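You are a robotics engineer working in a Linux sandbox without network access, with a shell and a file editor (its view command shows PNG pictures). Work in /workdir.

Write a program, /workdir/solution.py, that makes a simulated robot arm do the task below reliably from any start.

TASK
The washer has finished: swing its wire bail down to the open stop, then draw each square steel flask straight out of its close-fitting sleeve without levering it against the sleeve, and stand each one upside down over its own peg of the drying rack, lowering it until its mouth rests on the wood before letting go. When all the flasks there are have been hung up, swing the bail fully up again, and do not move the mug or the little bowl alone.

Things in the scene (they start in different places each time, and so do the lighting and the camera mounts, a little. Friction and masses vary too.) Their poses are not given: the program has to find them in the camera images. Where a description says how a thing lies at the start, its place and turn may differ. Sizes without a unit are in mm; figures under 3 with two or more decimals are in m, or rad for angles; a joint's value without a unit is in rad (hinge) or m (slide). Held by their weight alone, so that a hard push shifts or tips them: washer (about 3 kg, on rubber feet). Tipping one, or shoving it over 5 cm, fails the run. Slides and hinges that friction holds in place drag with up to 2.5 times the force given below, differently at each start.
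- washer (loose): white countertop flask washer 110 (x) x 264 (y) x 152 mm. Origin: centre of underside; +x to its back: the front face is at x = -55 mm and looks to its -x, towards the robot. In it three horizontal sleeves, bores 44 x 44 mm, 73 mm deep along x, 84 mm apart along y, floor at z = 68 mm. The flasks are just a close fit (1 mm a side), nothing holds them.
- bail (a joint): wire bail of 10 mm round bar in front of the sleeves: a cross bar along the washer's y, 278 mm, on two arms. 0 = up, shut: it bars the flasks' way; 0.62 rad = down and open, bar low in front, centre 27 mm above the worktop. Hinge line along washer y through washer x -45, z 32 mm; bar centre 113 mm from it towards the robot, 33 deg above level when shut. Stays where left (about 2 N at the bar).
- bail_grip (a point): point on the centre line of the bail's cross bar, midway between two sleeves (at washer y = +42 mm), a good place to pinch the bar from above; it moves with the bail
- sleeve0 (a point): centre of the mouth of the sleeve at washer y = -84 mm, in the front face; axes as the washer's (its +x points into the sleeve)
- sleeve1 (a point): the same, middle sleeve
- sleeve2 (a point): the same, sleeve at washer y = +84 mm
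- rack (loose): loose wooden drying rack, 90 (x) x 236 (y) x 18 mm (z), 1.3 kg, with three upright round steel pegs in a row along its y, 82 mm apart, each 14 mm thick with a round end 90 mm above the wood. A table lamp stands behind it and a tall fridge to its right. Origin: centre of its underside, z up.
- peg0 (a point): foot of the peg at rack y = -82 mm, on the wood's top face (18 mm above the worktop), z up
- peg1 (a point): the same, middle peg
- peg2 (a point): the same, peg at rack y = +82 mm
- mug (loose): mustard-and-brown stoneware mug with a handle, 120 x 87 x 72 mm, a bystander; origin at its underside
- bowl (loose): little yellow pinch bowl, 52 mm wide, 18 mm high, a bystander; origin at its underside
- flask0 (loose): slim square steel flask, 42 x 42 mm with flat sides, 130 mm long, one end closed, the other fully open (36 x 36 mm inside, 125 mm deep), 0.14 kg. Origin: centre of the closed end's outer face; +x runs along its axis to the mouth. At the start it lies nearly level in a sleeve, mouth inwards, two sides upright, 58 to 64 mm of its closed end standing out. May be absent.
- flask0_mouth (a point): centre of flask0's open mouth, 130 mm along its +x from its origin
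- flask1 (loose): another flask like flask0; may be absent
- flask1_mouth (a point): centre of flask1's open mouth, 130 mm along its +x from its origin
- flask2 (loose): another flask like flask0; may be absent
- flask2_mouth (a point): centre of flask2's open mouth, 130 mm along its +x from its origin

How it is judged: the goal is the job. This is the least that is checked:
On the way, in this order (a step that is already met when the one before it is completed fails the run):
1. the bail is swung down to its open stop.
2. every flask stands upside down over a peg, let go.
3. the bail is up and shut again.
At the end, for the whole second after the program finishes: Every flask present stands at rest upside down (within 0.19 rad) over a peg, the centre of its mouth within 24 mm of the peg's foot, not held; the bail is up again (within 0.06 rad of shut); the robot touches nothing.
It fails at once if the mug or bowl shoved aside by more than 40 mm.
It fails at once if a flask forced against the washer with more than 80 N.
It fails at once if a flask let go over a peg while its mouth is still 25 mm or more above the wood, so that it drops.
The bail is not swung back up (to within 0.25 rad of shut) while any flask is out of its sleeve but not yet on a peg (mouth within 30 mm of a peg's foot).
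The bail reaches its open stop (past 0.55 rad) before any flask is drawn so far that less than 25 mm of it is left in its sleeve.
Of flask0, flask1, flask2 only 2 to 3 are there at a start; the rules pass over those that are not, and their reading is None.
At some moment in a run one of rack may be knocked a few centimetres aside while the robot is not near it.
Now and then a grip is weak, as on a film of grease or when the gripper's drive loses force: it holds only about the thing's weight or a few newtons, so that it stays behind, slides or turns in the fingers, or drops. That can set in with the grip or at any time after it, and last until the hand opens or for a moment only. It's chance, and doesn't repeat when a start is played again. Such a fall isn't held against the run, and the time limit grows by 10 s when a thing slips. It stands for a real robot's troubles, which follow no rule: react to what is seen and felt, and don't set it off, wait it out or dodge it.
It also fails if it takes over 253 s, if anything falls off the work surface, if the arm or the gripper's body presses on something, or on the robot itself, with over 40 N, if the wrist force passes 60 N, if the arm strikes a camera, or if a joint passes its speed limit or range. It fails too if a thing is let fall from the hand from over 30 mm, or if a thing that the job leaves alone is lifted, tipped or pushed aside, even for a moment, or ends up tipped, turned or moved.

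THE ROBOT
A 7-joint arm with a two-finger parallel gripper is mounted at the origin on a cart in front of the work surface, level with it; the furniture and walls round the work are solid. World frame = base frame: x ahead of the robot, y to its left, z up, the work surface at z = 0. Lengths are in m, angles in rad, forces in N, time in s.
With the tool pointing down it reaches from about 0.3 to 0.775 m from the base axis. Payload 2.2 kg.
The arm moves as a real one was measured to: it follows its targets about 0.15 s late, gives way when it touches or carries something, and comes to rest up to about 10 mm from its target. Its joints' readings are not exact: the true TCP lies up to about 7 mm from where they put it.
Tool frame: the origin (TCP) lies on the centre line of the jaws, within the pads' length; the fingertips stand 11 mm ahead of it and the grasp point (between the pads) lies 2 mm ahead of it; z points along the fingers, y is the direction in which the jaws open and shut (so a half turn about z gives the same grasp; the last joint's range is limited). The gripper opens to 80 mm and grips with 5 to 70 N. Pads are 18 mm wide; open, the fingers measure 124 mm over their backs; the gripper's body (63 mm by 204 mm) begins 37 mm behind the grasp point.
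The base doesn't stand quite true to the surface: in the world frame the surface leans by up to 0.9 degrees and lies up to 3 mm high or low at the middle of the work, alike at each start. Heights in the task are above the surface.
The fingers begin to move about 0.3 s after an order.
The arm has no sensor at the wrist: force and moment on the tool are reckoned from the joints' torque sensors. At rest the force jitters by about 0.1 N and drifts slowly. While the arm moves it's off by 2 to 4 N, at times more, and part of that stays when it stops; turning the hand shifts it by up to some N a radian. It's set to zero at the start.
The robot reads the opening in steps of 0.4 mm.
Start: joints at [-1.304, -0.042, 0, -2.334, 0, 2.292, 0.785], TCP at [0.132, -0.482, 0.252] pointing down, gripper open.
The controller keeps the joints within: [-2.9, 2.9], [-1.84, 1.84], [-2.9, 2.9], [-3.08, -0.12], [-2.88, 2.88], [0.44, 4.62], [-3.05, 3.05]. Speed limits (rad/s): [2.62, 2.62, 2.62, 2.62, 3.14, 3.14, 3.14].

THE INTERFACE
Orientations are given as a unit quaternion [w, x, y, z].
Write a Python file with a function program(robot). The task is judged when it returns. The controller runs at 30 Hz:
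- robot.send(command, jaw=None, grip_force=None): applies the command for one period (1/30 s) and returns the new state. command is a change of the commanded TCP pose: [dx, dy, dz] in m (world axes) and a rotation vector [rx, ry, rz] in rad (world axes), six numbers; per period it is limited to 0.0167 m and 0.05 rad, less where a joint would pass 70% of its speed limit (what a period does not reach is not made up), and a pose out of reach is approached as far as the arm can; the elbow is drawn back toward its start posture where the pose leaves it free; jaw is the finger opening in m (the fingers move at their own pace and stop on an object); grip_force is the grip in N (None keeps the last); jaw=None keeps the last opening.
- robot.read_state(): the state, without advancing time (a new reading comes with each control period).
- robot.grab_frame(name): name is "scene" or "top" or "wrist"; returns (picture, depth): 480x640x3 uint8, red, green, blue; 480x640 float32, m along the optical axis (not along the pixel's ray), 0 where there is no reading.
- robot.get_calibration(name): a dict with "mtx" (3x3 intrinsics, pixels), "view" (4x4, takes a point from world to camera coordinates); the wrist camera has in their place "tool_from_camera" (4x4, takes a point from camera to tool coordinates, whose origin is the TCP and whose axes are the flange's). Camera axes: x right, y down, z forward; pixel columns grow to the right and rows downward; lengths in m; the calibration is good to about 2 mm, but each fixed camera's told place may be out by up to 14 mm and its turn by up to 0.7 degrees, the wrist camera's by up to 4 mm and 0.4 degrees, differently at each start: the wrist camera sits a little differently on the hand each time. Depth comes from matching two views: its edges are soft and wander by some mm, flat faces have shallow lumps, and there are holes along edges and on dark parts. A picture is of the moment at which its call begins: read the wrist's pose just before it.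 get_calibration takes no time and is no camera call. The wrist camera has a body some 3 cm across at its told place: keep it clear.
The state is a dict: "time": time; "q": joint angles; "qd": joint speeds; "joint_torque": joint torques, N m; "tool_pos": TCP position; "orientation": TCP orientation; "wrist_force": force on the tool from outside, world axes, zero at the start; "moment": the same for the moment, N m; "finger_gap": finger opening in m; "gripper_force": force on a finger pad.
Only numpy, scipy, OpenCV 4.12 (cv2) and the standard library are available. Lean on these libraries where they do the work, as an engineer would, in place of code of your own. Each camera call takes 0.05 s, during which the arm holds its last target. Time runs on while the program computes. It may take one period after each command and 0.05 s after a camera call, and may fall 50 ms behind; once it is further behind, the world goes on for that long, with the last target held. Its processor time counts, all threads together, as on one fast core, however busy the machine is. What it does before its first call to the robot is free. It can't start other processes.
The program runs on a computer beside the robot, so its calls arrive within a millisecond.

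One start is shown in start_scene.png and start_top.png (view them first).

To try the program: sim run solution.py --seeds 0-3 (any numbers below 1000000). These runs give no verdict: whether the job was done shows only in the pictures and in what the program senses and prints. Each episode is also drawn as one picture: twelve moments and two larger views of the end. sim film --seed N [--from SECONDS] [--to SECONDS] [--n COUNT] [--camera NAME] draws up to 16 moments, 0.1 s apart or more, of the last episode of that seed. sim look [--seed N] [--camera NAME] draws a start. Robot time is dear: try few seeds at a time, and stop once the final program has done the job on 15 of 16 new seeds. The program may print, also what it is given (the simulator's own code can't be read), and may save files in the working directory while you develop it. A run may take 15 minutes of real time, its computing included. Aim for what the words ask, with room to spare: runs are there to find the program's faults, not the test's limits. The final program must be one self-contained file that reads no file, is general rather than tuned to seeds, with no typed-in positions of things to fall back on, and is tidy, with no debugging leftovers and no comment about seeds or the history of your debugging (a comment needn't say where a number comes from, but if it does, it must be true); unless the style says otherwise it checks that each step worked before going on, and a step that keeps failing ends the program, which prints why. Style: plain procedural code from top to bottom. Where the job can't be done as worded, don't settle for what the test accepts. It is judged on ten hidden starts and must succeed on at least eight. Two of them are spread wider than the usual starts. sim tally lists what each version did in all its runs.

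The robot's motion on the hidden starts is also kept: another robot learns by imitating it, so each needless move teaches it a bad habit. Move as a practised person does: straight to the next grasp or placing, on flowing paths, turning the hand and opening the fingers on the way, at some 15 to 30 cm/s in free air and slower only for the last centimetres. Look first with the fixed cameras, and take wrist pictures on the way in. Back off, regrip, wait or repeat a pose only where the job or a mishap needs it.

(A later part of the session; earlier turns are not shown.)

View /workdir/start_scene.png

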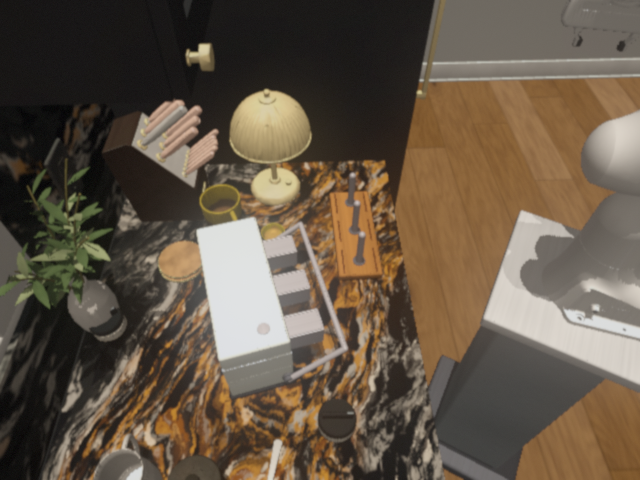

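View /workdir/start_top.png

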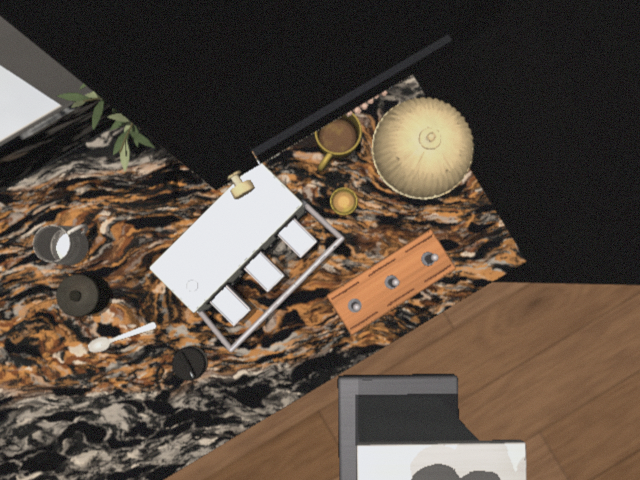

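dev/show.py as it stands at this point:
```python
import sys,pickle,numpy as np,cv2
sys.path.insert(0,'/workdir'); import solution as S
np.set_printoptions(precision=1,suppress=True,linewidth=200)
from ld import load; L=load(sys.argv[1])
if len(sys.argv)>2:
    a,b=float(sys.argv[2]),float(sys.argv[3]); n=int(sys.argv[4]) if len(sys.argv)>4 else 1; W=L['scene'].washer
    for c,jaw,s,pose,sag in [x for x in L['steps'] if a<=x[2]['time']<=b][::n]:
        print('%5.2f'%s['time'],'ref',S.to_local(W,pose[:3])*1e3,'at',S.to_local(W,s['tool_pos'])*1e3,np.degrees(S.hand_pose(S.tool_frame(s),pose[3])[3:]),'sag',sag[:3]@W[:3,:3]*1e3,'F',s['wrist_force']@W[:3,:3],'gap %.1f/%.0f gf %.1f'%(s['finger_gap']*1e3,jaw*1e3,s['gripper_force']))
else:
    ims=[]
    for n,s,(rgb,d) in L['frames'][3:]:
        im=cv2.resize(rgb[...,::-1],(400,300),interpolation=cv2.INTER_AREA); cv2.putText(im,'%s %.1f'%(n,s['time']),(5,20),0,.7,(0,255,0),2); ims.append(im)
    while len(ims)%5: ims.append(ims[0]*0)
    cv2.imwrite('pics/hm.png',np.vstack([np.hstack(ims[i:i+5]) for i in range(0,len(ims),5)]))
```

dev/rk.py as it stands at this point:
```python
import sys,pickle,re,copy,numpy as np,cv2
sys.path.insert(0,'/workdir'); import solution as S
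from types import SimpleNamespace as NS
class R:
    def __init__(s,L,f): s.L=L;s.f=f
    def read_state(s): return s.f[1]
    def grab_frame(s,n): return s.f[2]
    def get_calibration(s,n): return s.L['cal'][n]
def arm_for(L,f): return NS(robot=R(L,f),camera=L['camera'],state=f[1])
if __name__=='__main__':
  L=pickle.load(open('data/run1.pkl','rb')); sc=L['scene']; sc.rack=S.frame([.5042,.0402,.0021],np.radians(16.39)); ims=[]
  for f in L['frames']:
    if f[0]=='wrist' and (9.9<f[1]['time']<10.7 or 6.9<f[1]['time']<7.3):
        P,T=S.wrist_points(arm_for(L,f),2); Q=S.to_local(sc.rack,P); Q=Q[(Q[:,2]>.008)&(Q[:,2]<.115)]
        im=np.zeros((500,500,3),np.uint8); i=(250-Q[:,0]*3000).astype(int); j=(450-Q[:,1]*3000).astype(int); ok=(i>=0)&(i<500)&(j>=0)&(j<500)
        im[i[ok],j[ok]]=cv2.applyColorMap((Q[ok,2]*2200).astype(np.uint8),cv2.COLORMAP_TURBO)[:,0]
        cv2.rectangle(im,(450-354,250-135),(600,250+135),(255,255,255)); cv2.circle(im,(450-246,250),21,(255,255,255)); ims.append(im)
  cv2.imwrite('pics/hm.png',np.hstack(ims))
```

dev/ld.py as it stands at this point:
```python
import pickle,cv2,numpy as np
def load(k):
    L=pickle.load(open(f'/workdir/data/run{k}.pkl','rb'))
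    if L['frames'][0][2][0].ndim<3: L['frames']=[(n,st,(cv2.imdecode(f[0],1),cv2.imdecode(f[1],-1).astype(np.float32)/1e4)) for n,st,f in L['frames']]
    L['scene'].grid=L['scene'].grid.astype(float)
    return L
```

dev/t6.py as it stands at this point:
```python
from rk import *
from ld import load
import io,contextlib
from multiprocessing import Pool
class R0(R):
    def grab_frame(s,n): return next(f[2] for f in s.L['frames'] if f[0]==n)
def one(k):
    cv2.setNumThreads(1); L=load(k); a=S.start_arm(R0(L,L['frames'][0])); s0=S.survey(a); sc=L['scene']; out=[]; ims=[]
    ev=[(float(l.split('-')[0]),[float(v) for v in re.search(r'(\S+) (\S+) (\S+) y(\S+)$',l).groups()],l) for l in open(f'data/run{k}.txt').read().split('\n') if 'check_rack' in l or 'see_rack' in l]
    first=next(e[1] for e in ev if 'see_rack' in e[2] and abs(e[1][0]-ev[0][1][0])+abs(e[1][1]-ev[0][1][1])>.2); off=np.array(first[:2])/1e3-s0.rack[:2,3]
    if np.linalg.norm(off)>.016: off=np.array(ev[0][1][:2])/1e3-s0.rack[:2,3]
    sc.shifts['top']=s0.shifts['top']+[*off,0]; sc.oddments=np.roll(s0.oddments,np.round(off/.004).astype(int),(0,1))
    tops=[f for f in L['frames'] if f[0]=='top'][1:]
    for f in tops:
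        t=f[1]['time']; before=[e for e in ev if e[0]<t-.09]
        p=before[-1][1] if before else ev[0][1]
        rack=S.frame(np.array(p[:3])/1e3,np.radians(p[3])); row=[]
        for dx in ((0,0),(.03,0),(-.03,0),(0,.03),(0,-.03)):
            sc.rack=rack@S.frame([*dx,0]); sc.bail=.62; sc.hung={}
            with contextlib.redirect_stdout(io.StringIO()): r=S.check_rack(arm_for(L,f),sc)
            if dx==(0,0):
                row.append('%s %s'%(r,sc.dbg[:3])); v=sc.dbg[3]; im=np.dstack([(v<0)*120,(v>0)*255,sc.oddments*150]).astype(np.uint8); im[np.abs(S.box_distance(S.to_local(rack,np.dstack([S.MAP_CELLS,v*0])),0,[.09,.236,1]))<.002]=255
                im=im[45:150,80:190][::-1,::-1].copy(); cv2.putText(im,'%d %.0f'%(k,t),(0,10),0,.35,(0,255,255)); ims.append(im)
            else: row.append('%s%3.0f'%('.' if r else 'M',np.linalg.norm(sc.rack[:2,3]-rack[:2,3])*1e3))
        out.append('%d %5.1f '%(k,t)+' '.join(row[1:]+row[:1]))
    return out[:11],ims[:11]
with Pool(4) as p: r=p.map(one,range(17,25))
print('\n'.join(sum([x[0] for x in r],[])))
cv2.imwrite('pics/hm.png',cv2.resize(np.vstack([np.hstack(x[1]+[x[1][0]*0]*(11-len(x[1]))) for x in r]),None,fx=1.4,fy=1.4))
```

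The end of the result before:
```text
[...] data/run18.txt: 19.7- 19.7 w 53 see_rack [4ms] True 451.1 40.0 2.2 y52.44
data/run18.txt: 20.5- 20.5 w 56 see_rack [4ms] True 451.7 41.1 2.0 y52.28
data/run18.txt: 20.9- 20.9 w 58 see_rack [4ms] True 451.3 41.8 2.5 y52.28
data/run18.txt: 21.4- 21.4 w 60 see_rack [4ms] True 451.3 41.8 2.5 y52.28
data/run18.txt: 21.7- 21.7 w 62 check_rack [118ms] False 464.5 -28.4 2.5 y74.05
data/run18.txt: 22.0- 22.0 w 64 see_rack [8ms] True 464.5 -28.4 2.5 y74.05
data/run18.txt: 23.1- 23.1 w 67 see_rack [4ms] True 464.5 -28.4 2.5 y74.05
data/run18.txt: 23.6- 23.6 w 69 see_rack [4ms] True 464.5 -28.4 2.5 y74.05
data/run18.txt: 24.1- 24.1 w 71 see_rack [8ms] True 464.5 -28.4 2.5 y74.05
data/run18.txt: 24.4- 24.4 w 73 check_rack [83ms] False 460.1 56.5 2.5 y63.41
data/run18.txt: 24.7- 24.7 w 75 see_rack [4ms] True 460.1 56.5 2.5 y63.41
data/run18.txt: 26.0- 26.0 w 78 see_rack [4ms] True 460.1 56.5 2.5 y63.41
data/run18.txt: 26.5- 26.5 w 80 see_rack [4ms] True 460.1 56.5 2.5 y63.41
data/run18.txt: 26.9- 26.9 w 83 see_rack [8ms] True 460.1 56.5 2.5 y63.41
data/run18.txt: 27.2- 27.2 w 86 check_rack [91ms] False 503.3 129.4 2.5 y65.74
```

```bash
cd /workdir && python3 dev/show.py 19 && python3 -c "
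import cv2; im=cv2.imread('pics/hm.png'); cv2.imwrite('pics/hm.png',im[300:900])"
```

View /workdir/pics/hm.png

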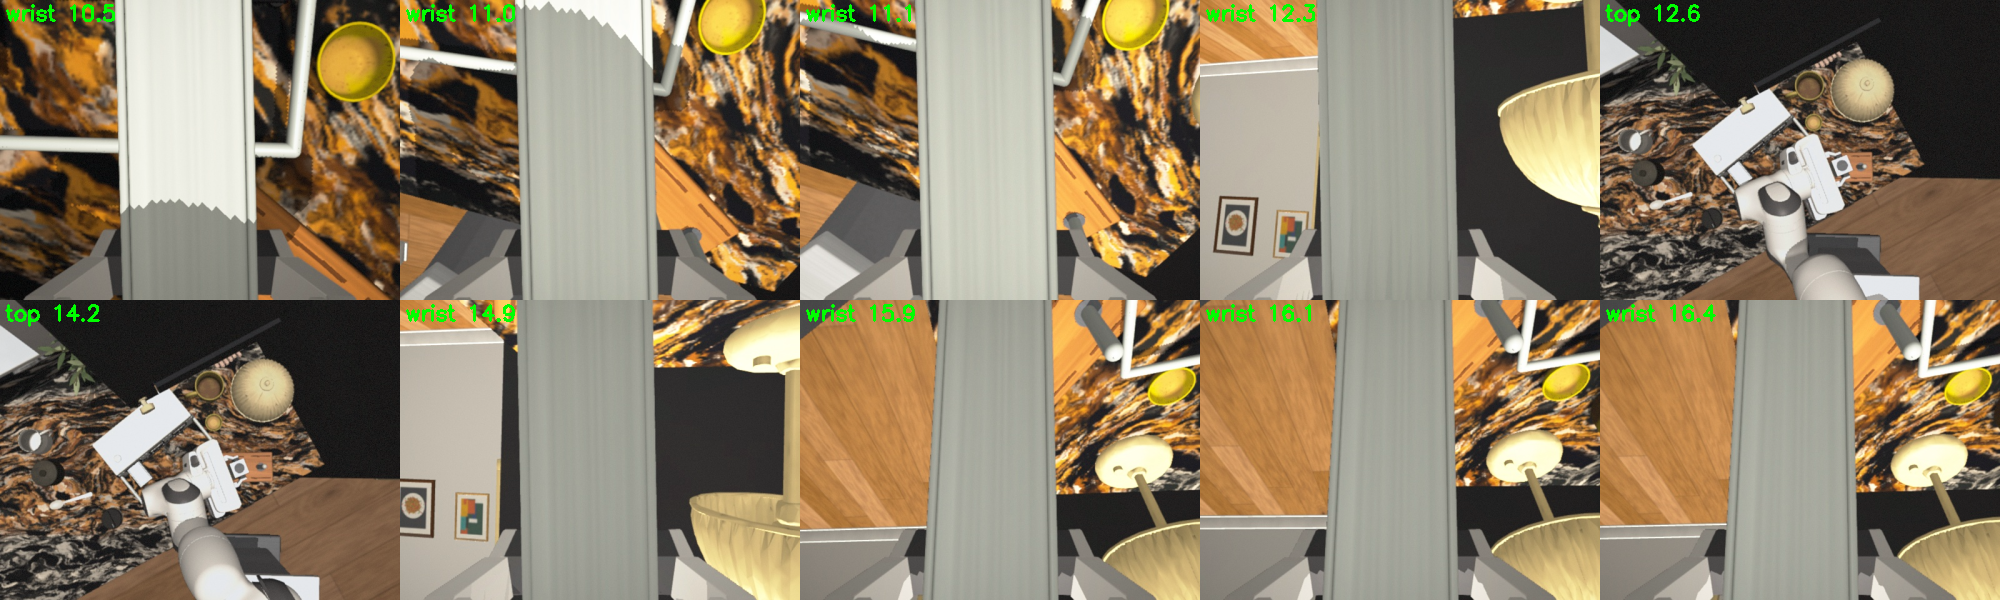

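```bash
cd /workdir && cat > dev/t7.py <<'E'
from rk import *
from ld import load
np.set_printoptions(precision=1,suppress=True,linewidth=200)
from scipy import optimize
for k in (19,21,22,23,24):
    L=load(k); sc=L['scene']; txt=open(f'data/run{k}.txt').read()
    ts=[(float(l.split('-')[0]),l.split()[-1]) for l in txt.split('\n') if 'see_bail' in l]
    W=[f for f in L['frames'] if f[0]=='wrist'][1:]
    fs=W[:2]+[f for f in W[2:] if any(abs(f[1]['time']-t)<.07 for t,_ in ts)][:6]
    print(k,'ground',sc.ground*1e3)
    for f in fs:
        P,T=S.wrist_points(arm_for(L,f),3); W0=sc.washer.copy(); W0[2,3]=S.ground_height(sc,W0[:3,3])
        Q=S.to_local(W0,P); P=P[(np.abs(Q[:,1])<.25)&(Q[:,0]>-.3)&(Q[:,0]<.1)]
        def fr(v): return S.displaced(W0,v/[1,1,1,.1,.1,.1])
        def dist(v,p):
            w=fr(v); a=S.washer_distance(w,p); b=S.to_local(w,p)[:,2]; return np.where(np.abs(a)<np.abs(b),a,b)
        v,sh=S.fit(dist,P,np.zeros(6),(.012,.005,.003,.003),3000); w=fr(v); Q=S.to_local(w,P)
        nt=np.sum((np.abs(Q[:,2]-.152)<.003)&(np.abs(Q[:,0])<.05)); ng=np.sum(np.abs(Q[:,2])<.003); nf=np.sum((np.abs(Q[:,0]+.055)<.003)&(Q[:,2]>.01)&(Q[:,2]<.145))
        top=np.median(Q[(np.abs(Q[:,2]-.152)<.005)&(np.abs(Q[:,0])<.05),2]) if nt else 0
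        Q=Q-S.HINGE; B=Q[(np.abs(Q[:,1])<.125)&(np.abs(np.hypot(Q[:,0],Q[:,2])-.113)<.009)&(Q[:,2]>-.015)&(Q[:,0]<-.085)][:,[0,2]]
        if f in W[:2]: B=B[(B[:,1]<.072)&(B[:,0]<-.085)]
        if len(B)<20: print('none'); continue
        c=optimize.least_squares(lambda c:np.linalg.norm(B-c,axis=1)-.005,np.median(B,0)-[0,.004],loss='cauchy',f_scale=.001).x
        print('  t%5.1f'%f[1]['time'],'v',v*1e3,'n top/ground/front',nt,ng,nf,'top %.1f'%(top*1e3),'bar r %.1f angle %.3f'%(np.hypot(*c)*1e3,S.BAIL_SHUT_RISE-np.arctan2(c[1],-c[0])),len(B),[b for t,b in ts if abs(f[1]['time']-t)<.07])
E
python3 dev/t7.py
```

```text
19 ground [ 22.3   6.6 -11.5]
  t  3.9 v [-2.7  6.  -0.2  0.6 -2.2  0. ] n top/ground/front 0 12548 2880 top 0.0 bar r 113.9 angle 0.033 830 []
  t  4.2 v [ 1.3  1.1 -0.1  0.6 -2.2  0.2] n top/ground/front 0 12919 4165 top 0.0 bar r 113.6 angle 0.032 1422 []
  t  6.0 v [-0.6 -0.5 -0.1  0.8 -2.1  0.5] n top/ground/front 0 19428 0 top 0.0 bar r 111.5 angle 0.615 770 ['0.620']
  t 32.9 v [-0.9  3.8 -0.1  0.3 -2.2 -0.2] n top/ground/front 0 21159 4004 top 0.0 bar r 113.5 angle 0.595 633 ['0.600']
  t 37.2 v [ 1.8  0.9 -0.1  0.3 -2.1  0.1] n top/ground/front 33 18602 5174 top 153.0 bar r 114.1 angle -0.004 674 ['0.000', '0.000']
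21 ground [ 28.   -1.9 -12.1]
  t  3.7 v [ 4.4 -5.5  0.1 -0.2 -2.8 -0.2] n top/ground/front 0 12848 1954 top 0.0 bar r 113.7 angle -0.001 837 []
  t  4.0 v [ 5.9 -7.8 -0.2 -0.3 -2.7  0.1] n top/ground/front 0 11181 3310 top 0.0 bar r 114.0 angle -0.000 1156 []
  t  5.8 v [-0.3 -0.2  0.1 -0.1 -2.7  0.2] n top/ground/front 0 11986 311 top 0.0 bar r 113.5 angle 0.615 718 ['0.620']
  t 40.5 v [-1.4  5.5  1.8  0.9 -2.8 -0.3] n top/ground/front 0 21736 3968 top 0.0 bar r 113.5 angle 0.614 688 ['0.560']
  t 44.8 v [ 2.5  1.6  1.8  0.8 -2.8 -0.1] n top/ground/front 45 19220 4861 top 153.1 bar r 114.1 angle 0.036 540 ['0.060', '0.060']
  t 46.4 v [ 2.9  1.3  2.   0.8 -2.9  0. ] n top/ground/front 27 19122 5018 top 152.9 bar r 114.1 angle 0.036 555 ['0.060']
  t 49.6 v [ 2.2  1.2  1.6  0.8 -2.8 -0.3] n top/ground/front 5 19446 5079 top 153.1 bar r 113.9 angle 0.034 600 ['0.060', '0.060']
  t 51.1 v [ 2.8  1.2  1.9  0.9 -2.9 -0.1] n top/ground/front 64 19029 4835 top 153.0 bar r 113.9 angle 0.034 552 ['0.060']
22 ground [ 30.8   2.2 -14.3]
  t  3.8 v [ 4.3 -3.9 -0.1  0.1 -3.  -0.2] n top/ground/front 1 12533 2845 top 151.9 bar r 113.6 angle 0.016 842 []
  t  4.1 v [ 0.2  0.1 -0.2  0.2 -3.1  0.1] n top/ground/front 0 11455 3855 top 0.0 bar r 113.5 angle 0.016 1121 []
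  t  5.9 v [-0.8 -0.7 -0.2  0.3 -3.  -0.2] n top/ground/front 0 11989 87 top 0.0 bar r 112.7 angle 0.617 754 ['0.620']
  t 26.0 v [ 1.7  0.5  0.2  1.1 -2.3 -0.5] n top/ground/front 0 22101 2889 top 0.0 bar r 113.1 angle 0.616 442 ['0.570']
  t 30.4 v [ 1.9  1.   0.2  1.  -2.3 -0.3] n top/ground/front 11 19515 3938 top 152.4 bar r 113.6 angle 0.032 377 ['0.070', '0.070']
  t 31.9 v [ 2.2  0.8  0.5  1.  -2.4 -0.4] n top/ground/front 0 19589 3771 top 0.0 bar r 113.4 angle 0.032 401 ['0.070']
  t 35.1 v [ 2.   1.2  0.3  1.  -2.3 -0. ] n top/ground/front 0 19892 4025 top 0.0 bar r 113.5 angle 0.032 393 ['0.070', '0.070']
  t 36.6 v [ 2.2  1.1  0.4  1.  -2.3 -0.1] n top/ground/front 9 19205 3802 top 152.7 bar r 113.4 angle 0.032 399 ['0.070']
23 ground [17.9  5.5 -9.7]
  t  3.9 v [ 1.5  0.4  0.1  0.5 -1.8  0.3] n top/ground/front 0 12378 3493 top 0.0 bar r 113.9 angle 0.002 910 []
  t  4.2 v [ 1.3  0.4 -0.   0.5 -1.7  0.3] n top/ground/front 0 11698 4375 top 0.0 bar r 113.9 angle 0.001 1446 []
  t  5.0 v [ 0.9  0.3  0.   0.6 -1.7  0.3] n top/ground/front 0 16629 2789 top 0.0 bar r 113.7 angle 0.113 770 ['0.120']
  t  8.2 v [-0.  -2.9  0.5  0.7 -1.9  0.4] n top/ground/front 0 26238 0 top 0.0 bar r 111.1 angle 0.616 787 ['0.620']
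  t 30.1 v [ 2.2  0.6  0.9 -0.1 -2.3  0.4] n top/ground/front 0 21458 5380 top 0.0 bar r 113.4 angle 0.614 1063 ['0.620']
  t 34.4 v [ 2.   0.5  0.6 -0.1 -2.2  0.2] n top/ground/front 226 16059 7419 top 153.1 bar r 114.0 angle -0.007 1023 ['0.000', '0.010']
24 ground [25.4 -0.1 -9.7]
  t  3.4 v [ 5.9 -4.   0.1 -0.1 -2.5  0.3] n top/ground/front 0 10321 2998 top 0.0 bar r 113.0 angle 0.034 818 []
  t  3.8 v [ 7.4 -5.2 -0.3 -0.  -2.5  0.4] n top/ground/front 0 9813 4003 top 0.0 bar r 112.9 angle 0.033 1230 []
  t  5.6 v [-1.6 -2.  -0.9  0.5 -2.4  0.6] n top/ground/front 0 13307 0 top 0.0 bar r 110.0 angle 0.617 793 ['0.620']
  t 44.2 v [ 1.6  1.6  0.9  0.7 -2.5 -0.4] n top/ground/front 0 13864 2822 top 0.0 bar r 112.7 angle 0.618 405 ['0.620']
  t 49.4 v [ 2.1  0.7  0.1  0.6 -2.4 -0.1] n top/ground/front 9 12259 3715 top 151.7 bar r 112.8 angle 0.019 355 ['0.030', '0.030']
```

```bash
cd /workdir && python3 dev/show.py 22 31.9 35.2 2; echo; python3 dev/show.py 23 30.8 34.4 3
```

```text
31.91 ref [-155.1  111.9  150.5] at [-150.4  111.7  149.9] [132.3   0.2  -9.6] sag [-7.6  0.   3.8] F [ 7.  -3.   2.1] gap 36.0/36 gf 0.0
32.02 ref [-154.1  111.8  139.1] at [-149.5  111.4  128.3] [132.3   0.  -13.5] sag [-6.2 -0.1  0.8] F [ 2.9 -4.8 -1.2] gap 36.0/36 gf 0.0
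32.09 ref [-152.8  111.7  129.2] at [-149.2  111.3  121.4] [132.3   0.  -15.1] sag [-5.1 -0.2 -3.4] F [ 3.8 -3.4  0.4] gap 36.0/36 gf 0.0
32.16 ref [-151.4  111.7  120.5] at [-147.8  111.2  118.3] [132.2   0.1 -16.6] sag [-4.1 -0.3 -6.2] F [ 4.8 -4.2  0.8] gap 36.0/36 gf 0.0
32.23 ref [-149.9  111.6  112.9] at [-146.7  110.9  116.8] [132.1   0.1 -17.8] sag [-3.  -0.5 -7.3] F [ 4.7 -4.2  1.7] gap 36.0/36 gf 0.0
32.29 ref [-148.4  111.6  106.3] at [-146.5  110.4  115.1] [132.    0.2 -18.7] sag [-2.2 -0.7 -7. ] F [ 6.  -4.2  3. ] gap 36.0/36 gf 0.0
32.36 ref [-147.1  111.6  100.5] at [-147.2  110.1  112.3] [132.    0.2 -19.3] sag [-1.7 -1.  -5.6] F [ 6.5 -3.   3.4] gap 36.0/36 gf 0.0
32.42 ref [-145.8  111.6   95.5] at [-148.   110.1  108. ] [131.9   0.1 -19.8] sag [-1.7 -1.4 -3.6] F [ 4.2 -4.7  1.5] gap 36.0/36 gf 0.0
32.49 ref [-144.8  111.6   91.7] at [-148.3  110.2  102.6] [131.9   0.1 -20.2] sag [-2.2 -1.7 -1.6] F [ 6.2 -4.4  2.6] gap 36.0/36 gf 0.0
32.56 ref [-144.2  111.6   89.2] at [-148.4  110.3   96.9] [131.9   0.1 -20.6] sag [-3.  -2.   0.1] F [ 5.2 -3.8  0.9] gap 36.0/36 gf 0.0
32.62 ref [-143.9  111.6   88.2] at [-148.4  110.4   91.8] [131.9   0.1 -20.8] sag [-4.  -2.3  1.1] F [ 3.9 -4.8  1.1] gap 36.0/36 gf 0.0
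32.69 ref [-143.8  111.6   87.9] at [-147.9  110.5   88.3] [131.9   0.1 -20.9] sag [-5.  -2.6  1.4] F [ 4.3 -3.6  2.6] gap 36.0/36 gf 0.0
32.81 ref [-143.8  111.6   87.9] at [-145.8  110.7   86.7] [131.9   0.1 -21. ] sag [-5.4 -2.7  1.4] F [ 4.8 -4.6  0.6] gap 36.0/0 gf 0.0
32.88 ref [-143.8  111.6   87.9] at [-144.5  110.8   87.3] [131.9   0.1 -21.1] sag [-5.4 -2.7  1.4] F [ 5.3 -3.8  2.7] gap 36.0/0 gf 0.0
32.94 ref [-143.8  111.6   87.9] at [-143.9  110.9   87.7] [132.    0.1 -21.2] sag [-5.4 -2.7  1.4] F [ 4.2 -4.3  3.4] gap 36.0/0 gf 0.0
33.01 ref [-143.8  111.6   87.9] at [-143.8  110.9   87.7] [132.    0.1 -21.2] sag [-5.4 -2.7  1.4] F [ 4.4 -3.9  3. ] gap 35.6/0 gf 0.0
33.08 ref [-143.8  111.6   87.9] at [-143.8  110.8   87.7] [132.    0.1 -21.2] sag [-5.4 -2.7  1.4] F [ 4.4 -3.9  3.2] gap 31.3/0 gf 0.0
33.14 ref [-143.8  111.6   87.9] at [-143.8  110.9   87.7] [132.    0.1 -21.2] sag [-5.4 -2.7  1.4] F [ 4.4 -3.9  3. ] gap 25.0/0 gf 0.0
33.21 ref [-143.8  111.6   87.9] at [-143.8  110.8   87.7] [132.    0.1 -21.2] sag [-5.4 -2.7  1.4] F [ 4.6 -4.   3. ] gap 18.8/0 gf 0.0
33.27 ref [-143.8  111.6   87.9] at [-143.8  110.9   87.7] [132.    0.1 -21.2] sag [-5.4 -2.7  1.4] F [ 5.1 -3.9  2.7] gap 12.1/0 gf 0.7
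33.34 ref [-143.8  111.6   87.9] at [-142.9  110.9   88. ] [132.    0.1 -21.3] sag [-5.4 -2.7  1.4] F [ 1.6 -4.3  5. ] gap 9.4/0 gf 18.0
33.41 ref [-143.8  111.6   87.9] at [-142.9  110.9   88.1] [132.    0.1 -21.3] sag [-5.4 -2.7  1.5] F [ 2.  -4.8  4.3] gap 9.4/0 gf 18.0
33.48 ref [-143.7  111.6   88. ] at [-142.9  110.9   88.1] [132.    0.1 -21.3] sag [-5.3 -2.7  1.6] F [ 2.  -4.6  4.4] gap 9.4/0 gf 18.0
33.54 ref [-143.3  111.6   88.7] at [-142.9  110.9   88. ] [132.    0.1 -21.3] sag [-5.2 -2.7  1.7] F [ 1.8 -4.6  4.2] gap 9.4/0 gf 18.0
33.61 ref [-142.3  111.6   90.5] at [-142.8  110.9   88.1] [132.    0.1 -21.3] sag [-5.2 -2.7  1.7] F [ 2.4 -4.9  2.7] gap 9.4/0 gf 18.0
33.67 ref [-140.8  111.6   92.9] at [-142.7  110.9   88.4] [132.    0.1 -21.3] sag [-5.4 -2.7  1.4] F [ 3.5 -5.4 -1.5] gap 9.4/0 gf 18.0
33.74 ref [-142.7  110.9   88.4] at [-142.6  110.9   88.5] [132.    0.1 -21.2] sag [-5.4 -2.7  1.4] F [ 3.4 -5.6 -2.7] gap 9.4/36 gf 18.0
33.81 ref [-142.7  110.9   88.4] at [-142.9  110.9   88.1] [132.    0.1 -20.9] sag [-5.4 -2.7  1.4] F [ 6.  -5.6  2.9] gap 9.4/36 gf 18.0
33.88 ref [-142.7  110.9   88.4] at [-142.9  111.    88.2] [132.    0.1 -20.9] sag [-5.4 -2.7  1.4] F [ 5.9 -5.6  3.1] gap 9.4/36 gf 18.0
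33.94 ref [-142.7  110.9   88.4] at [-142.9  111.    88.1] [132.    0.1 -20.9] sag [-5.4 -2.7  1.4] F [ 6.  -5.4  3. ] gap 9.4/36 gf 18.0
34.01 ref [-142.7  110.9   88.4] at [-142.9  111.    88.2] [132.    0.1 -20.9] sag [-5.4 -2.7  1.4] F [ 4.5 -4.   2.9] gap 10.6/36 gf 0.0
34.08 ref [-142.7  110.9   88.4] at [-142.9  110.9   88.2] [132.    0.1 -20.9] sag [-5.4 -2.7  1.4] F [ 4.9 -4.4  2.6] gap 15.6/36 gf 0.0
34.14 ref [-142.7  110.9   88.4] at [-142.9  110.9   88.1] [132.    0.1 -20.9] sag [-5.4 -2.7  1.4] F [ 4.8 -3.9  2.9] gap 21.9/36 gf 0.0
34.21 ref [-142.7  110.9   88.4] at [-142.9  111.    88.1] [132.    0.1 -20.9] sag [-5.4 -2.7  1.4] F [ 5.  -3.   2.4] gap 28.5/36 gf 0.0
34.27 ref [-142.7  110.9   88.4] at [-142.9  111.    88.1] [132.    0.1 -20.9] sag [-5.4 -2.7  1.4] F [ 5.1 -2.7  2.5] gap 34.0/36 gf 0.0
34.34 ref [-142.7  110.9   88.4] at [-142.9  111.    88.1] [132.    0.1 -20.9] sag [-5.4 -2.7  1.4] F [ 5.  -2.3  2.4] gap 35.6/36 gf 0.0
34.41 ref [-142.7  110.9   88.4] at [-142.9  110.9   88.1] [132.    0.1 -20.9] sag [-5.4 -2.7  1.4] F [ 4.6 -2.   2.6] gap 36.0/36 gf 0.0
34.48 ref [-142.8  110.9   88.4] at [-142.9  110.9   88.1] [132.    0.1 -20.9] sag [-5.5 -2.7  1.3] F [ 4.3 -2.   2.3] gap 36.0/36 gf 0.0
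34.54 ref [-143.   110.9   89.1] at [-142.9  111.    88.1] [132.    0.1 -20.9] sag [-5.5 -2.7  1.2] F [ 4.2 -1.8  2.3] gap 36.0/36 gf 0.0
34.61 ref [-143.8  110.9   91.6] at [-142.9  111.    88.3] [132.    0.1 -20.9] sag [-5.5 -2.7  1.1] F [ 4.2 -2.5  2.2] gap 36.0/36 gf 0.0
34.67 ref [-145.4  110.9   96.7] at [-143.2  111.    89.4] [132.    0.1 -20.7] sag [-5.4 -2.7  0.6] F [ 5.1 -1.9  1.2] gap 36.0/36 gf 0.0
34.74 ref [-147.6  110.9  104.2] at [-144.3  111.1   93.2] [132.   -0.  -20.1] sag [-5.1 -2.7 -0.4] F [ 4.6 -2.4 -0.1] gap 36.0/36 gf 0.0
34.81 ref [-150.   110.9  113. ] at [-146.1  111.8  100.8] [132.   -0.1 -19.1] sag [-4.7 -2.6 -1.7] F [ 4.8 -3.6 -1.5] gap 36.0/36 gf 0.0
34.88 ref [-152.1  110.9  121.7] at [-147.9  113.   111.8] [132.1  -0.1 -17.9] sag [-4.1 -2.3 -2.9] F [ 5.8 -2.6  0.2] gap 36.0/36 gf 0.0
34.94 ref [-153.8  110.9  129. ] at [-150.5  114.   124.1] [132.1  -0.  -16.4] sag [-3.5 -1.6 -3.2] F [ 4.4 -3.4  1. ] gap 36.0/36 gf 0.0
35.01 ref [-154.8  110.9  133.9] at [-153.5  114.2  135.4] [132.    0.1 -15.1] sag [-3.2 -0.9 -2.6] F [ 5.8 -2.7 -0.7] gap 36.0/36 gf 0.0
35.08 ref [-155.2  110.9  136.1] at [-156.3  113.5  143.1] [131.9   0.2 -14.2] sag [-3.3 -0.2 -1. ] F [ 4.9 -2.6  2.4] gap 36.0/36 gf 0.0
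35.14 ref [-155.3  110.9  136.7] at [-157.9  112.6  146. ] [131.8   0.2 -13.7] sag [-3.8  0.3  1.2] F [ 6.1 -3.1  2.1] gap 36.0/36 gf 0.0

30.81 ref [-156.9   -0.4   26. ] at [-157.4   -1.8   27. ] [109.2   0.3 -16.8] sag [-2.8  2.9  7.8] F [-5.1 -1.8  0.4] gap 36.0/36 gf 0.0
30.96 ref [-156.9   -0.4   25.9] at [-157.8   -1.1   25.4] [109.5   0.1 -17.1] sag [-2.9  2.6  7.8] F [-3.7 -2.8  2.7] gap 36.0/0 gf 0.0
31.06 ref [-156.9   -0.4   25.9] at [-157.8   -0.3   25.8] [109.6   0.  -17.1] sag [-2.9  2.6  7.8] F [-4.  -1.4  1.1] gap 36.0/0 gf 0.0
31.16 ref [-156.9   -0.4   25.9] at [-157.9    0.2   25.9] [109.7  -0.  -17.2] sag [-2.9  2.6  7.8] F [-3.8 -0.6  1.5] gap 35.6/0 gf 0.0
31.26 ref [-156.9   -0.4   25.9] at [-158.     0.3   25.9] [109.7  -0.  -17.2] sag [-2.9  2.6  7.8] F [-3.6 -1.   1.5] gap 28.2/0 gf 0.0
31.36 ref [-156.9   -0.4   25.9] at [-158.     0.3   25.9] [109.7  -0.  -17.2] sag [-2.9  2.6  7.8] F [-3.2 -0.9  2. ] gap 18.8/0 gf 0.0
31.46 ref [-156.9   -0.4   25.9] at [-157.1    0.3   26.4] [109.7   0.  -17.3] sag [-2.9  2.6  7.8] F [-7.5  0.7  1.9] gap 9.4/0 gf 18.1
31.56 ref [-156.9   -0.4   25.9] at [-157.2    0.3   26.3] [109.8   0.  -17.3] sag [-2.9  2.6  7.8] F [-3.6 -1.3  1.8] gap 9.4/0 gf 18.0
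31.66 ref [-156.9   -0.4   26.3] at [-157.1    0.3   26.3] [109.8   0.  -17.3] sag [-2.9  2.6  7.9] F [-4.2 -1.2  1.3] gap 9.4/0 gf 18.0
31.76 ref [-156.7   -0.4   29.8] at [-157.2    0.3   26.4] [109.8  -0.  -17.3] sag [-2.9  2.6  7.9] F [-2.1  0.4 -1.5] gap 9.4/0 gf 18.0
31.86 ref [-156.2   -0.4   38.2] at [-157.2    0.3   29.2] [109.9  -0.2 -17.6] sag [-3.2  2.6  7. ] F [-1.6  0.8 -2.9] gap 9.4/0 gf 18.0
31.96 ref [-154.8   -0.4   50.3] at [-157.2    0.4   38.3] [109.9  -0.4 -18.3] sag [-3.7  2.6  5.2] F [-3.9  0.  -4.8] gap 9.4/0 gf 18.0
32.06 ref [-151.9   -0.4   62.8] at [-156.     0.4   52.9] [109.9  -0.5 -19.1] sag [-4.2  2.6  3.3] F [-3.5  0.3 -5.1] gap 9.4/0 gf 18.0
32.16 ref [-148.2   -0.4   73.3] at [-152.8    0.4   68.7] [109.8  -0.4 -19.8] sag [-4.5  2.6  2.5] F [-1.7  0.1 -4.3] gap 9.4/0 gf 18.0
32.26 ref [-144.7   -0.4   81. ] at [-148.8    0.3   81. ] [109.7  -0.3 -20.3] sag [-4.3  2.6  3. ] F [-0.7 -0.4 -4.8] gap 9.4/0 gf 18.0
32.36 ref [-141.9   -0.4   86.3] at [-145.9    0.3   87.5] [109.7  -0.2 -20.7] sag [-4.   2.6  4.1] F [-2.7  0.1 -5.8] gap 9.4/0 gf 18.0
32.46 ref [-140.    -0.4   89.9] at [-145.2    0.4   89. ] [109.6  -0.3 -20.7] sag [-3.9  2.6  4.5] F [-4.7  0.3 -5.1] gap 9.4/0 gf 18.0
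32.56 ref [-138.6   -0.3   92.2] at [-144.9    0.4   89.4] [109.7  -0.4 -20.7] sag [-4.1  2.6  3.9] F [-5.3  0.3 -4.5] gap 9.4/0 gf 18.0
32.66 ref [-137.6   -0.3   93.9] at [-144.3    0.5   90.6] [109.7  -0.4 -20.7] sag [-4.5  2.6  2.5] F [-6.1  0.1 -3.6] gap 9.4/0 gf 18.0
32.76 ref [-136.9   -0.3   95. ] at [-143.1    0.5   93.1] [109.6  -0.4 -20.8] sag [-4.8  2.6  1.3] F [-4.2  0.7 -4.1] gap 9.4/0 gf 18.0
32.86 ref [-136.6   -0.3   95.5] at [-141.5    0.4   96. ] [109.5  -0.4 -21. ] sag [-5.   2.6  0.6] F [-5.   0.7 -2.9] gap 9.4/0 gf 18.0
32.96 ref [-136.5   -0.3   95.7] at [-141.     0.3   97.1] [109.5  -0.4 -20.9] sag [-5.   2.6  0.7] F [-2.3  0.7 -8. ] gap 9.4/0 gf 18.0
33.06 ref [-141.     0.3   97.1] at [-141.2    0.5   96.9] [109.5  -0.5 -20.8] sag [-2.9  2.6  7.8] F [ 2.5  0.5 -7.1] gap 9.4/36 gf 18.0
33.16 ref [-141.     0.3   97.1] at [-141.3    0.4   96.9] [109.5  -0.6 -20.8] sag [-2.9  2.6  7.8] F [ 6.4  0.8 -9.1] gap 9.4/36 gf 18.0
33.26 ref [-141.     0.3   97.1] at [-141.3    0.4   96.9] [109.5  -0.6 -20.7] sag [-2.9  2.6  7.8] F [ 6.   0.8 -9. ] gap 9.4/36 gf 18.0
33.36 ref [-141.     0.3   97.1] at [-141.2    0.1   97.2] [109.5  -0.7 -20.7] sag [-2.9  2.6  7.8] F [-2.3 -0.8  1.6] gap 15.6/36 gf 0.0
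33.46 ref [-141.     0.3   97.1] at [-141.2    0.1   97.2] [109.5  -0.7 -20.7] sag [-2.9  2.6  7.8] F [-2.3 -0.3  1.5] gap 25.0/36 gf 0.0
33.56 ref [-141.     0.3   97.1] at [-141.2    0.2   97.3] [109.5  -0.7 -20.7] sag [-2.9  2.6  7.8] F [-2.5 -0.4  2. ] gap 34.0/36 gf 0.0
33.66 ref [-141.     0.3   97.1] at [-141.2    0.1   97.2] [109.5  -0.7 -20.7] sag [-2.9  2.6  7.8] F [-2.8 -0.8  2. ] gap 35.6/36 gf 0.0
33.76 ref [-141.     0.3   97.1] at [-141.3    0.1   97.2] [109.5  -0.7 -20.7] sag [-3.   2.5  7.8] F [-2.7 -0.7  2. ] gap 36.0/36 gf 0.0
33.86 ref [-141.5    0.3   98.8] at [-141.3    0.2   97.3] [109.5  -0.7 -20.7] sag [-3.1  2.4  7.8] F [-3.  -0.9  1.9] gap 36.0/36 gf 0.0
33.96 ref [-143.6    0.3  105.4] at [-142.   -0.   99.] [109.4  -0.7 -20.4] sag [-3.1  2.4  7.5] F [-2.3 -2.1  0.6] gap 36.0/36 gf 0.0
34.06 ref [-147.     0.3  117.2] at [-144.8   -0.6  105.8] [109.4  -0.5 -19.2] sag [-2.9  2.2  6.1] F [-2.3 -3.2  0.9] gap 36.0/36 gf 0.0
34.16 ref [-150.4    0.3  130.4] at [-148.1   -1.3  120.8] [109.4  -0.3 -17.3] sag [-2.7  1.7  4.4] F [-4.7 -0.7 -0.3] gap 36.0/36 gf 0.0
34.26 ref [-152.6    0.3  140.5] at [-151.9   -1.7  139.1] [109.5  -0.3 -15.2] sag [-2.6  1.1  4.3] F [-4.  -2.5  2.8] gap 36.0/36 gf 0.0
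34.36 ref [-153.5    0.3  144.9] at [-155.3   -1.5  152.6] [109.7  -0.3 -13.7] sag [-3.   0.4  6.5] F [-1.7 -2.4  3. ] gap 36.0/36 gf 0.0
```

```bash
cd /workdir && python3 dev/show.py 23 4.1 5.1 1; echo; python3 dev/show.py 23 6.5 8.2 2
```

```text
 4.11 ref [-153.8    1.1  159.8] at [-153.6    0.2  162.4] [19.3 11.3  0. ] sag [ 2.   1.5 -1.1] F [-3.7  0.8 -0.1] gap 64.1/64 gf 0.0
 4.14 ref [-152.2    0.9  155. ] at [-151.8   -1.7  158.2] [19.3 11.3 -0. ] sag [ 2.3  1.2 -1.6] F [-4.4 -0.9  1.4] gap 64.1/64 gf 0.0
 4.17 ref [-150.9    0.8  150.4] at [-150.2   -3.   154.3] [19.2 11.4 -0. ] sag [ 2.6  0.8 -2. ] F [-3.7 -0.3  0.4] gap 64.1/64 gf 0.0
 4.21 ref [-149.7    0.8  146. ] at [-149.    -3.5  150.4] [19.2 11.5 -0. ] sag [ 2.9  0.3 -2.3] F [-4.6  0.5  0.6] gap 64.1/64 gf 0.0
 4.24 ref [-148.6    0.7  142. ] at [-148.3   -3.5  146.6] [19.2 11.6 -0. ] sag [ 3.2 -0.3 -2.5] F [-4.7  2.   0.6] gap 64.1/64 gf 0.0
 4.33 ref [-147.7    0.7  138.1] at [-147.8   -1.2  137.7] [19.3 11.6  0. ] sag [ 3.4 -0.7 -2.7] F [-5.9  0.1  0.8] gap 64.1/64 gf 0.0
 4.36 ref [-146.8    0.6  134.5] at [-147.9    0.   134.7] [19.4 11.6  0.1] sag [ 3.3 -1.  -2.8] F [-5.   0.9  1.1] gap 64.1/64 gf 0.0
 4.39 ref [-146.1    0.5  131. ] at [-147.9    1.2  132.2] [19.4 11.6  0.1] sag [ 3.3 -0.9 -3.3] F [-3.8  0.5  1.4] gap 64.1/64 gf 0.0
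 4.42 ref [-145.4    0.5  127.8] at [-147.8    2.1  130.2] [19.4 11.6  0.1] sag [ 3.2 -0.8 -3.9] F [-5.4  0.4  1.5] gap 64.1/64 gf 0.0
 4.46 ref [-144.9    0.4  124.6] at [-147.7    2.7  128.3] [19.5 11.6  0.1] sag [ 3.  -0.5 -4.1] F [-5.8  0.8  2.6] gap 64.1/64 gf 0.0
 4.49 ref [-144.6    0.4  121.6] at [-147.4    2.9  126.6] [19.5 11.6  0. ] sag [ 2.7 -0.3 -4.1] F [-4.6  1.6  2.1] gap 64.1/64 gf 0.0
 4.53 ref [-144.5    0.4  118.6] at [-147.2    2.7  124.7] [19.5 11.6 -0. ] sag [ 2.5  0.  -4. ] F [-5.1  1.1  2.4] gap 64.1/64 gf 0.0
 4.56 ref [-144.4    0.4  115.8] at [-147.     2.3  122.8] [19.5 11.6 -0.1] sag [ 2.2  0.3 -3.7] F [-4.8  1.3  0.2] gap 64.1/64 gf 0.0
 4.59 ref [-144.6    0.3  113. ] at [-146.9    1.7  120.7] [19.5 11.6 -0.2] sag [ 1.9  0.5 -3.3] F [-3.8  0.7  1.3] gap 64.1/64 gf 0.0
 4.62 ref [-144.9    0.3  110.2] at [-146.9    1.   118.3] [19.5 11.6 -0.2] sag [ 1.6  0.6 -2.9] F [-4.3 -0.4  3. ] gap 64.1/64 gf 0.0
 4.66 ref [-145.3    0.3  107.5] at [-147.1    0.3  115.7] [19.5 11.6 -0.2] sag [ 1.3  0.6 -2.4] F [-3.8  0.4  0.7] gap 64.1/64 gf 0.0
 4.69 ref [-146.     0.3  104.8] at [-147.4   -0.3  112.9] [19.5 11.6 -0.3] sag [ 1.1  0.6 -1.9] F [-3.8 -0.6  1. ] gap 64.1/64 gf 0.0
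 4.72 ref [-146.8    0.3  102.2] at [-147.8   -0.8  109.9] [19.5 11.5 -0.3] sag [ 0.8  0.5 -1.5] F [-2.2  0.4  1.2] gap 64.1/64 gf 0.0
 4.76 ref [-147.8    0.3   99.5] at [-148.1   -1.2  106.7] [19.5 11.5 -0.3] sag [ 0.6  0.3 -1.1] F [-1.9  0.4  0.9] gap 64.1/64 gf 0.0
 4.79 ref [-149.     0.3   97. ] at [-149.2   -1.2  103.5] [19.5 11.5 -0.3] sag [ 0.4  0.1 -0.7] F [-15.7   0.9  13. ] gap 64.1/64 gf 7.3
 4.83 ref [-149.2   -1.2  103.5] at [-151.4   -1.1  100.3] [19.6 11.3 -0.3] sag [ 0.2 -0.1 -0.4] F [-5.3 -1.   3.8] gap 64.1/64 gf 2.3
 4.86 ref [-149.2   -1.2  103.5] at [-153.1   -1.1   97.5] [19.6 11.3 -0.3] sag [ 0.2 -0.1 -0.4] F [-3.6  0.2  4.8] gap 64.1/64 gf 2.0
 4.89 ref [-149.2   -1.2  103.5] at [-154.2   -1.    95.5] [19.6 11.4 -0.2] sag [ 0.2 -0.1 -0.4] F [-5.6 -1.6  2. ] gap 64.1/64 gf 1.9
 4.92 ref [-154.2   -1.   100.5] at [-154.4   -1.    94.9] [19.6 11.4 -0.2] sag [ 0.2 -0.1 -0.4] F [-6.7 -0.7  2.3] gap 64.1/64 gf 1.3
 4.96 ref [-154.2   -1.   100.5] at [-153.6   -0.8   95.7] [19.5 11.5 -0.1] sag [ 0.2 -0.1 -0.4] F [-4.1  1.6  2.1] gap 64.1/64 gf 0.0
 4.99 ref [-154.2   -1.   100.5] at [-152.7   -0.8   96.5] [19.5 11.6 -0. ] sag [ 0.2 -0.1 -0.4] F [-3.9  1.1  2.3] gap 64.1/64 gf 0.0

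 6.51 ref [-155.6    0.7  135.5] at [-149.6    0.9  134.5] [19.2 11.4  0.5] sag [-2.2 -1.6 -1.6] F [-4.  -0.5  0.7] gap 64.1/64 gf 0.0
 6.62 ref [-154.     0.7  127.5] at [-147.8    2.6  122.4] [19.3 11.5  0.3] sag [-0.4 -1.4 -3.3] F [-3.9  1.3  2.2] gap 64.1/64 gf 0.0
 6.69 ref [-152.5    0.6  120.4] at [-148.2    3.4  118.5] [19.4 11.5  0.2] sag [ 1.1 -0.8 -5. ] F [-4.5  1.3  1.6] gap 64.1/64 gf 0.0
 6.76 ref [-151.4    0.5  113.9] at [-148.5    3.6  116.4] [19.5 11.6  0.1] sag [ 2.1 -0.1 -6.2] F [-2.8  1.   2.3] gap 64.1/64 gf 0.0
 6.83 ref [-150.7    0.5  108. ] at [-148.6    3.   114.6] [19.6 11.7 -0.1] sag [ 2.8  0.5 -6.2] F [-3.   1.5  2.8] gap 64.1/64 gf 0.0
 6.89 ref [-150.5    0.5  102.3] at [-148.8    1.9  111.8] [19.6 11.7 -0.3] sag [ 3.3  0.9 -5.2] F [-3.9  0.7  4.7] gap 64.1/64 gf 0.0
 6.96 ref [-150.8    0.5   96.8] at [-149.6    0.7  107.3] [19.6 11.6 -0.4] sag [ 3.6  1.1 -3.8] F [-2.8  0.3  2.6] gap 64.1/64 gf 0.0
 7.03 ref [-151.9    0.5   91.3] at [-151.1   -0.3  101.2] [19.6 11.5 -0.4] sag [ 3.7  1.1 -2.3] F [-4.1 -0.3  4. ] gap 64.1/64 gf 0.0
 7.09 ref [-153.9    0.5   85.9] at [-153.3   -0.9   93.8] [19.6 11.4 -0.3] sag [ 3.6  0.8 -1.2] F [-6.   1.   6.3] gap 64.1/64 gf 2.9
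 7.16 ref [-155.7    0.4   80.4] at [-156.8   -0.8   86.6] [19.6 11.4 -0.2] sag [ 3.2  0.5 -0.5] F [-2.2 -2.5  3.7] gap 64.1/64 gf 1.0
 7.22 ref [-157.3    0.4   74.9] at [-159.5   -0.8   80.3] [19.7 11.6  0. ] sag [ 2.5  0.2 -0.2] F [-4.1 -0.6  4.6] gap 64.1/64 gf 1.1
 7.29 ref [-158.5    0.4   69.6] at [-161.3   -0.8   74.3] [19.6 11.7  0.2] sag [ 1.7 -0.1  0. ] F [-5.5  0.3  3.9] gap 64.1/64 gf 1.3
 7.36 ref [-159.4    0.4   64.7] at [-162.7   -0.8   68.6] [19.6 11.6  0.2] sag [ 0.8 -0.4  0.1] F [-5.   1.3  4.6] gap 64.1/64 gf 1.3
 7.42 ref [-160.     0.4   60.4] at [-163.8   -0.7   63.6] [19.6 11.6  0.3] sag [-0.1 -0.6  0.1] F [-5.5  1.   2.8] gap 64.1/64 gf 1.2
 7.49 ref [-160.4    0.4   56.7] at [-164.3   -0.8   59.5] [19.6 11.5  0.2] sag [-1.1 -0.9  0.1] F [-5.9 -0.5  5.1] gap 64.1/64 gf 1.6
 7.56 ref [-160.7    0.4   53.4] at [-164.7   -0.6   55.8] [19.6 11.4  0.1] sag [-2.  -1.2  0.1] F [-7.   1.5  6.2] gap 64.1/64 gf 1.7
 7.62 ref [-160.9    0.4   50.6] at [-164.7   -0.5   52.8] [19.6 11.2 -0.1] sag [-3.  -1.4  0.1] F [-6.7  0.2  5.1] gap 64.1/64 gf 1.6
 7.69 ref [-161.     0.4   48.2] at [-163.8   -0.1   50.4] [19.6 11.1 -0.1] sag [-3.8 -1.6  0.2] F [-7.   0.5  5.2] gap 64.1/64 gf 1.5
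 7.76 ref [-161.1    0.4   46.2] at [-162.7    0.3   48.4] [19.7 11.2 -0.1] sag [-4.3 -1.6  0.3] F [-7.7  0.3  3.3] gap 64.1/64 gf 1.4
 7.83 ref [-161.1    0.4   44.4] at [-161.5    0.6   46.6] [19.7 11.2 -0.1] sag [-4.5 -1.6  0.5] F [-6.3  0.2  4.5] gap 64.1/64 gf 1.4
 7.89 ref [-161.1    0.4   42.9] at [-160.8    0.7   44.6] [19.7 11.3 -0.1] sag [-4.5 -1.6  0.7] F [-5.9  0.3  4.2] gap 64.1/64 gf 1.4
 7.96 ref [-161.2    0.4   41.7] at [-160.5    0.7   42.7] [19.8 11.3 -0.1] sag [-4.4 -1.5  0.8] F [-7.3  0.6  3.1] gap 64.1/64 gf 1.3
 8.03 ref [-161.2    0.4   40.6] at [-160.6    0.8   40.9] [19.7 11.4 -0. ] sag [-4.2 -1.4  0.7] F [-7.4  0.5  3.4] gap 64.1/64 gf 1.3
 8.09 ref [-160.4    0.8   45.4] at [-160.4    0.8   40.3] [19.6 11.4 -0. ] sag [-4.1 -1.3  0.6] F [-13.   -1.5  12.1] gap 64.1/64 gf 5.6
 8.16 ref [-160.4    0.8   45.4] at [-160.3    1.    40.5] [19.6 11.5 -0.1] sag [-4.1 -1.3  0.6] F [-13.3  -3.   12.2] gap 64.1/64 gf 6.0
```

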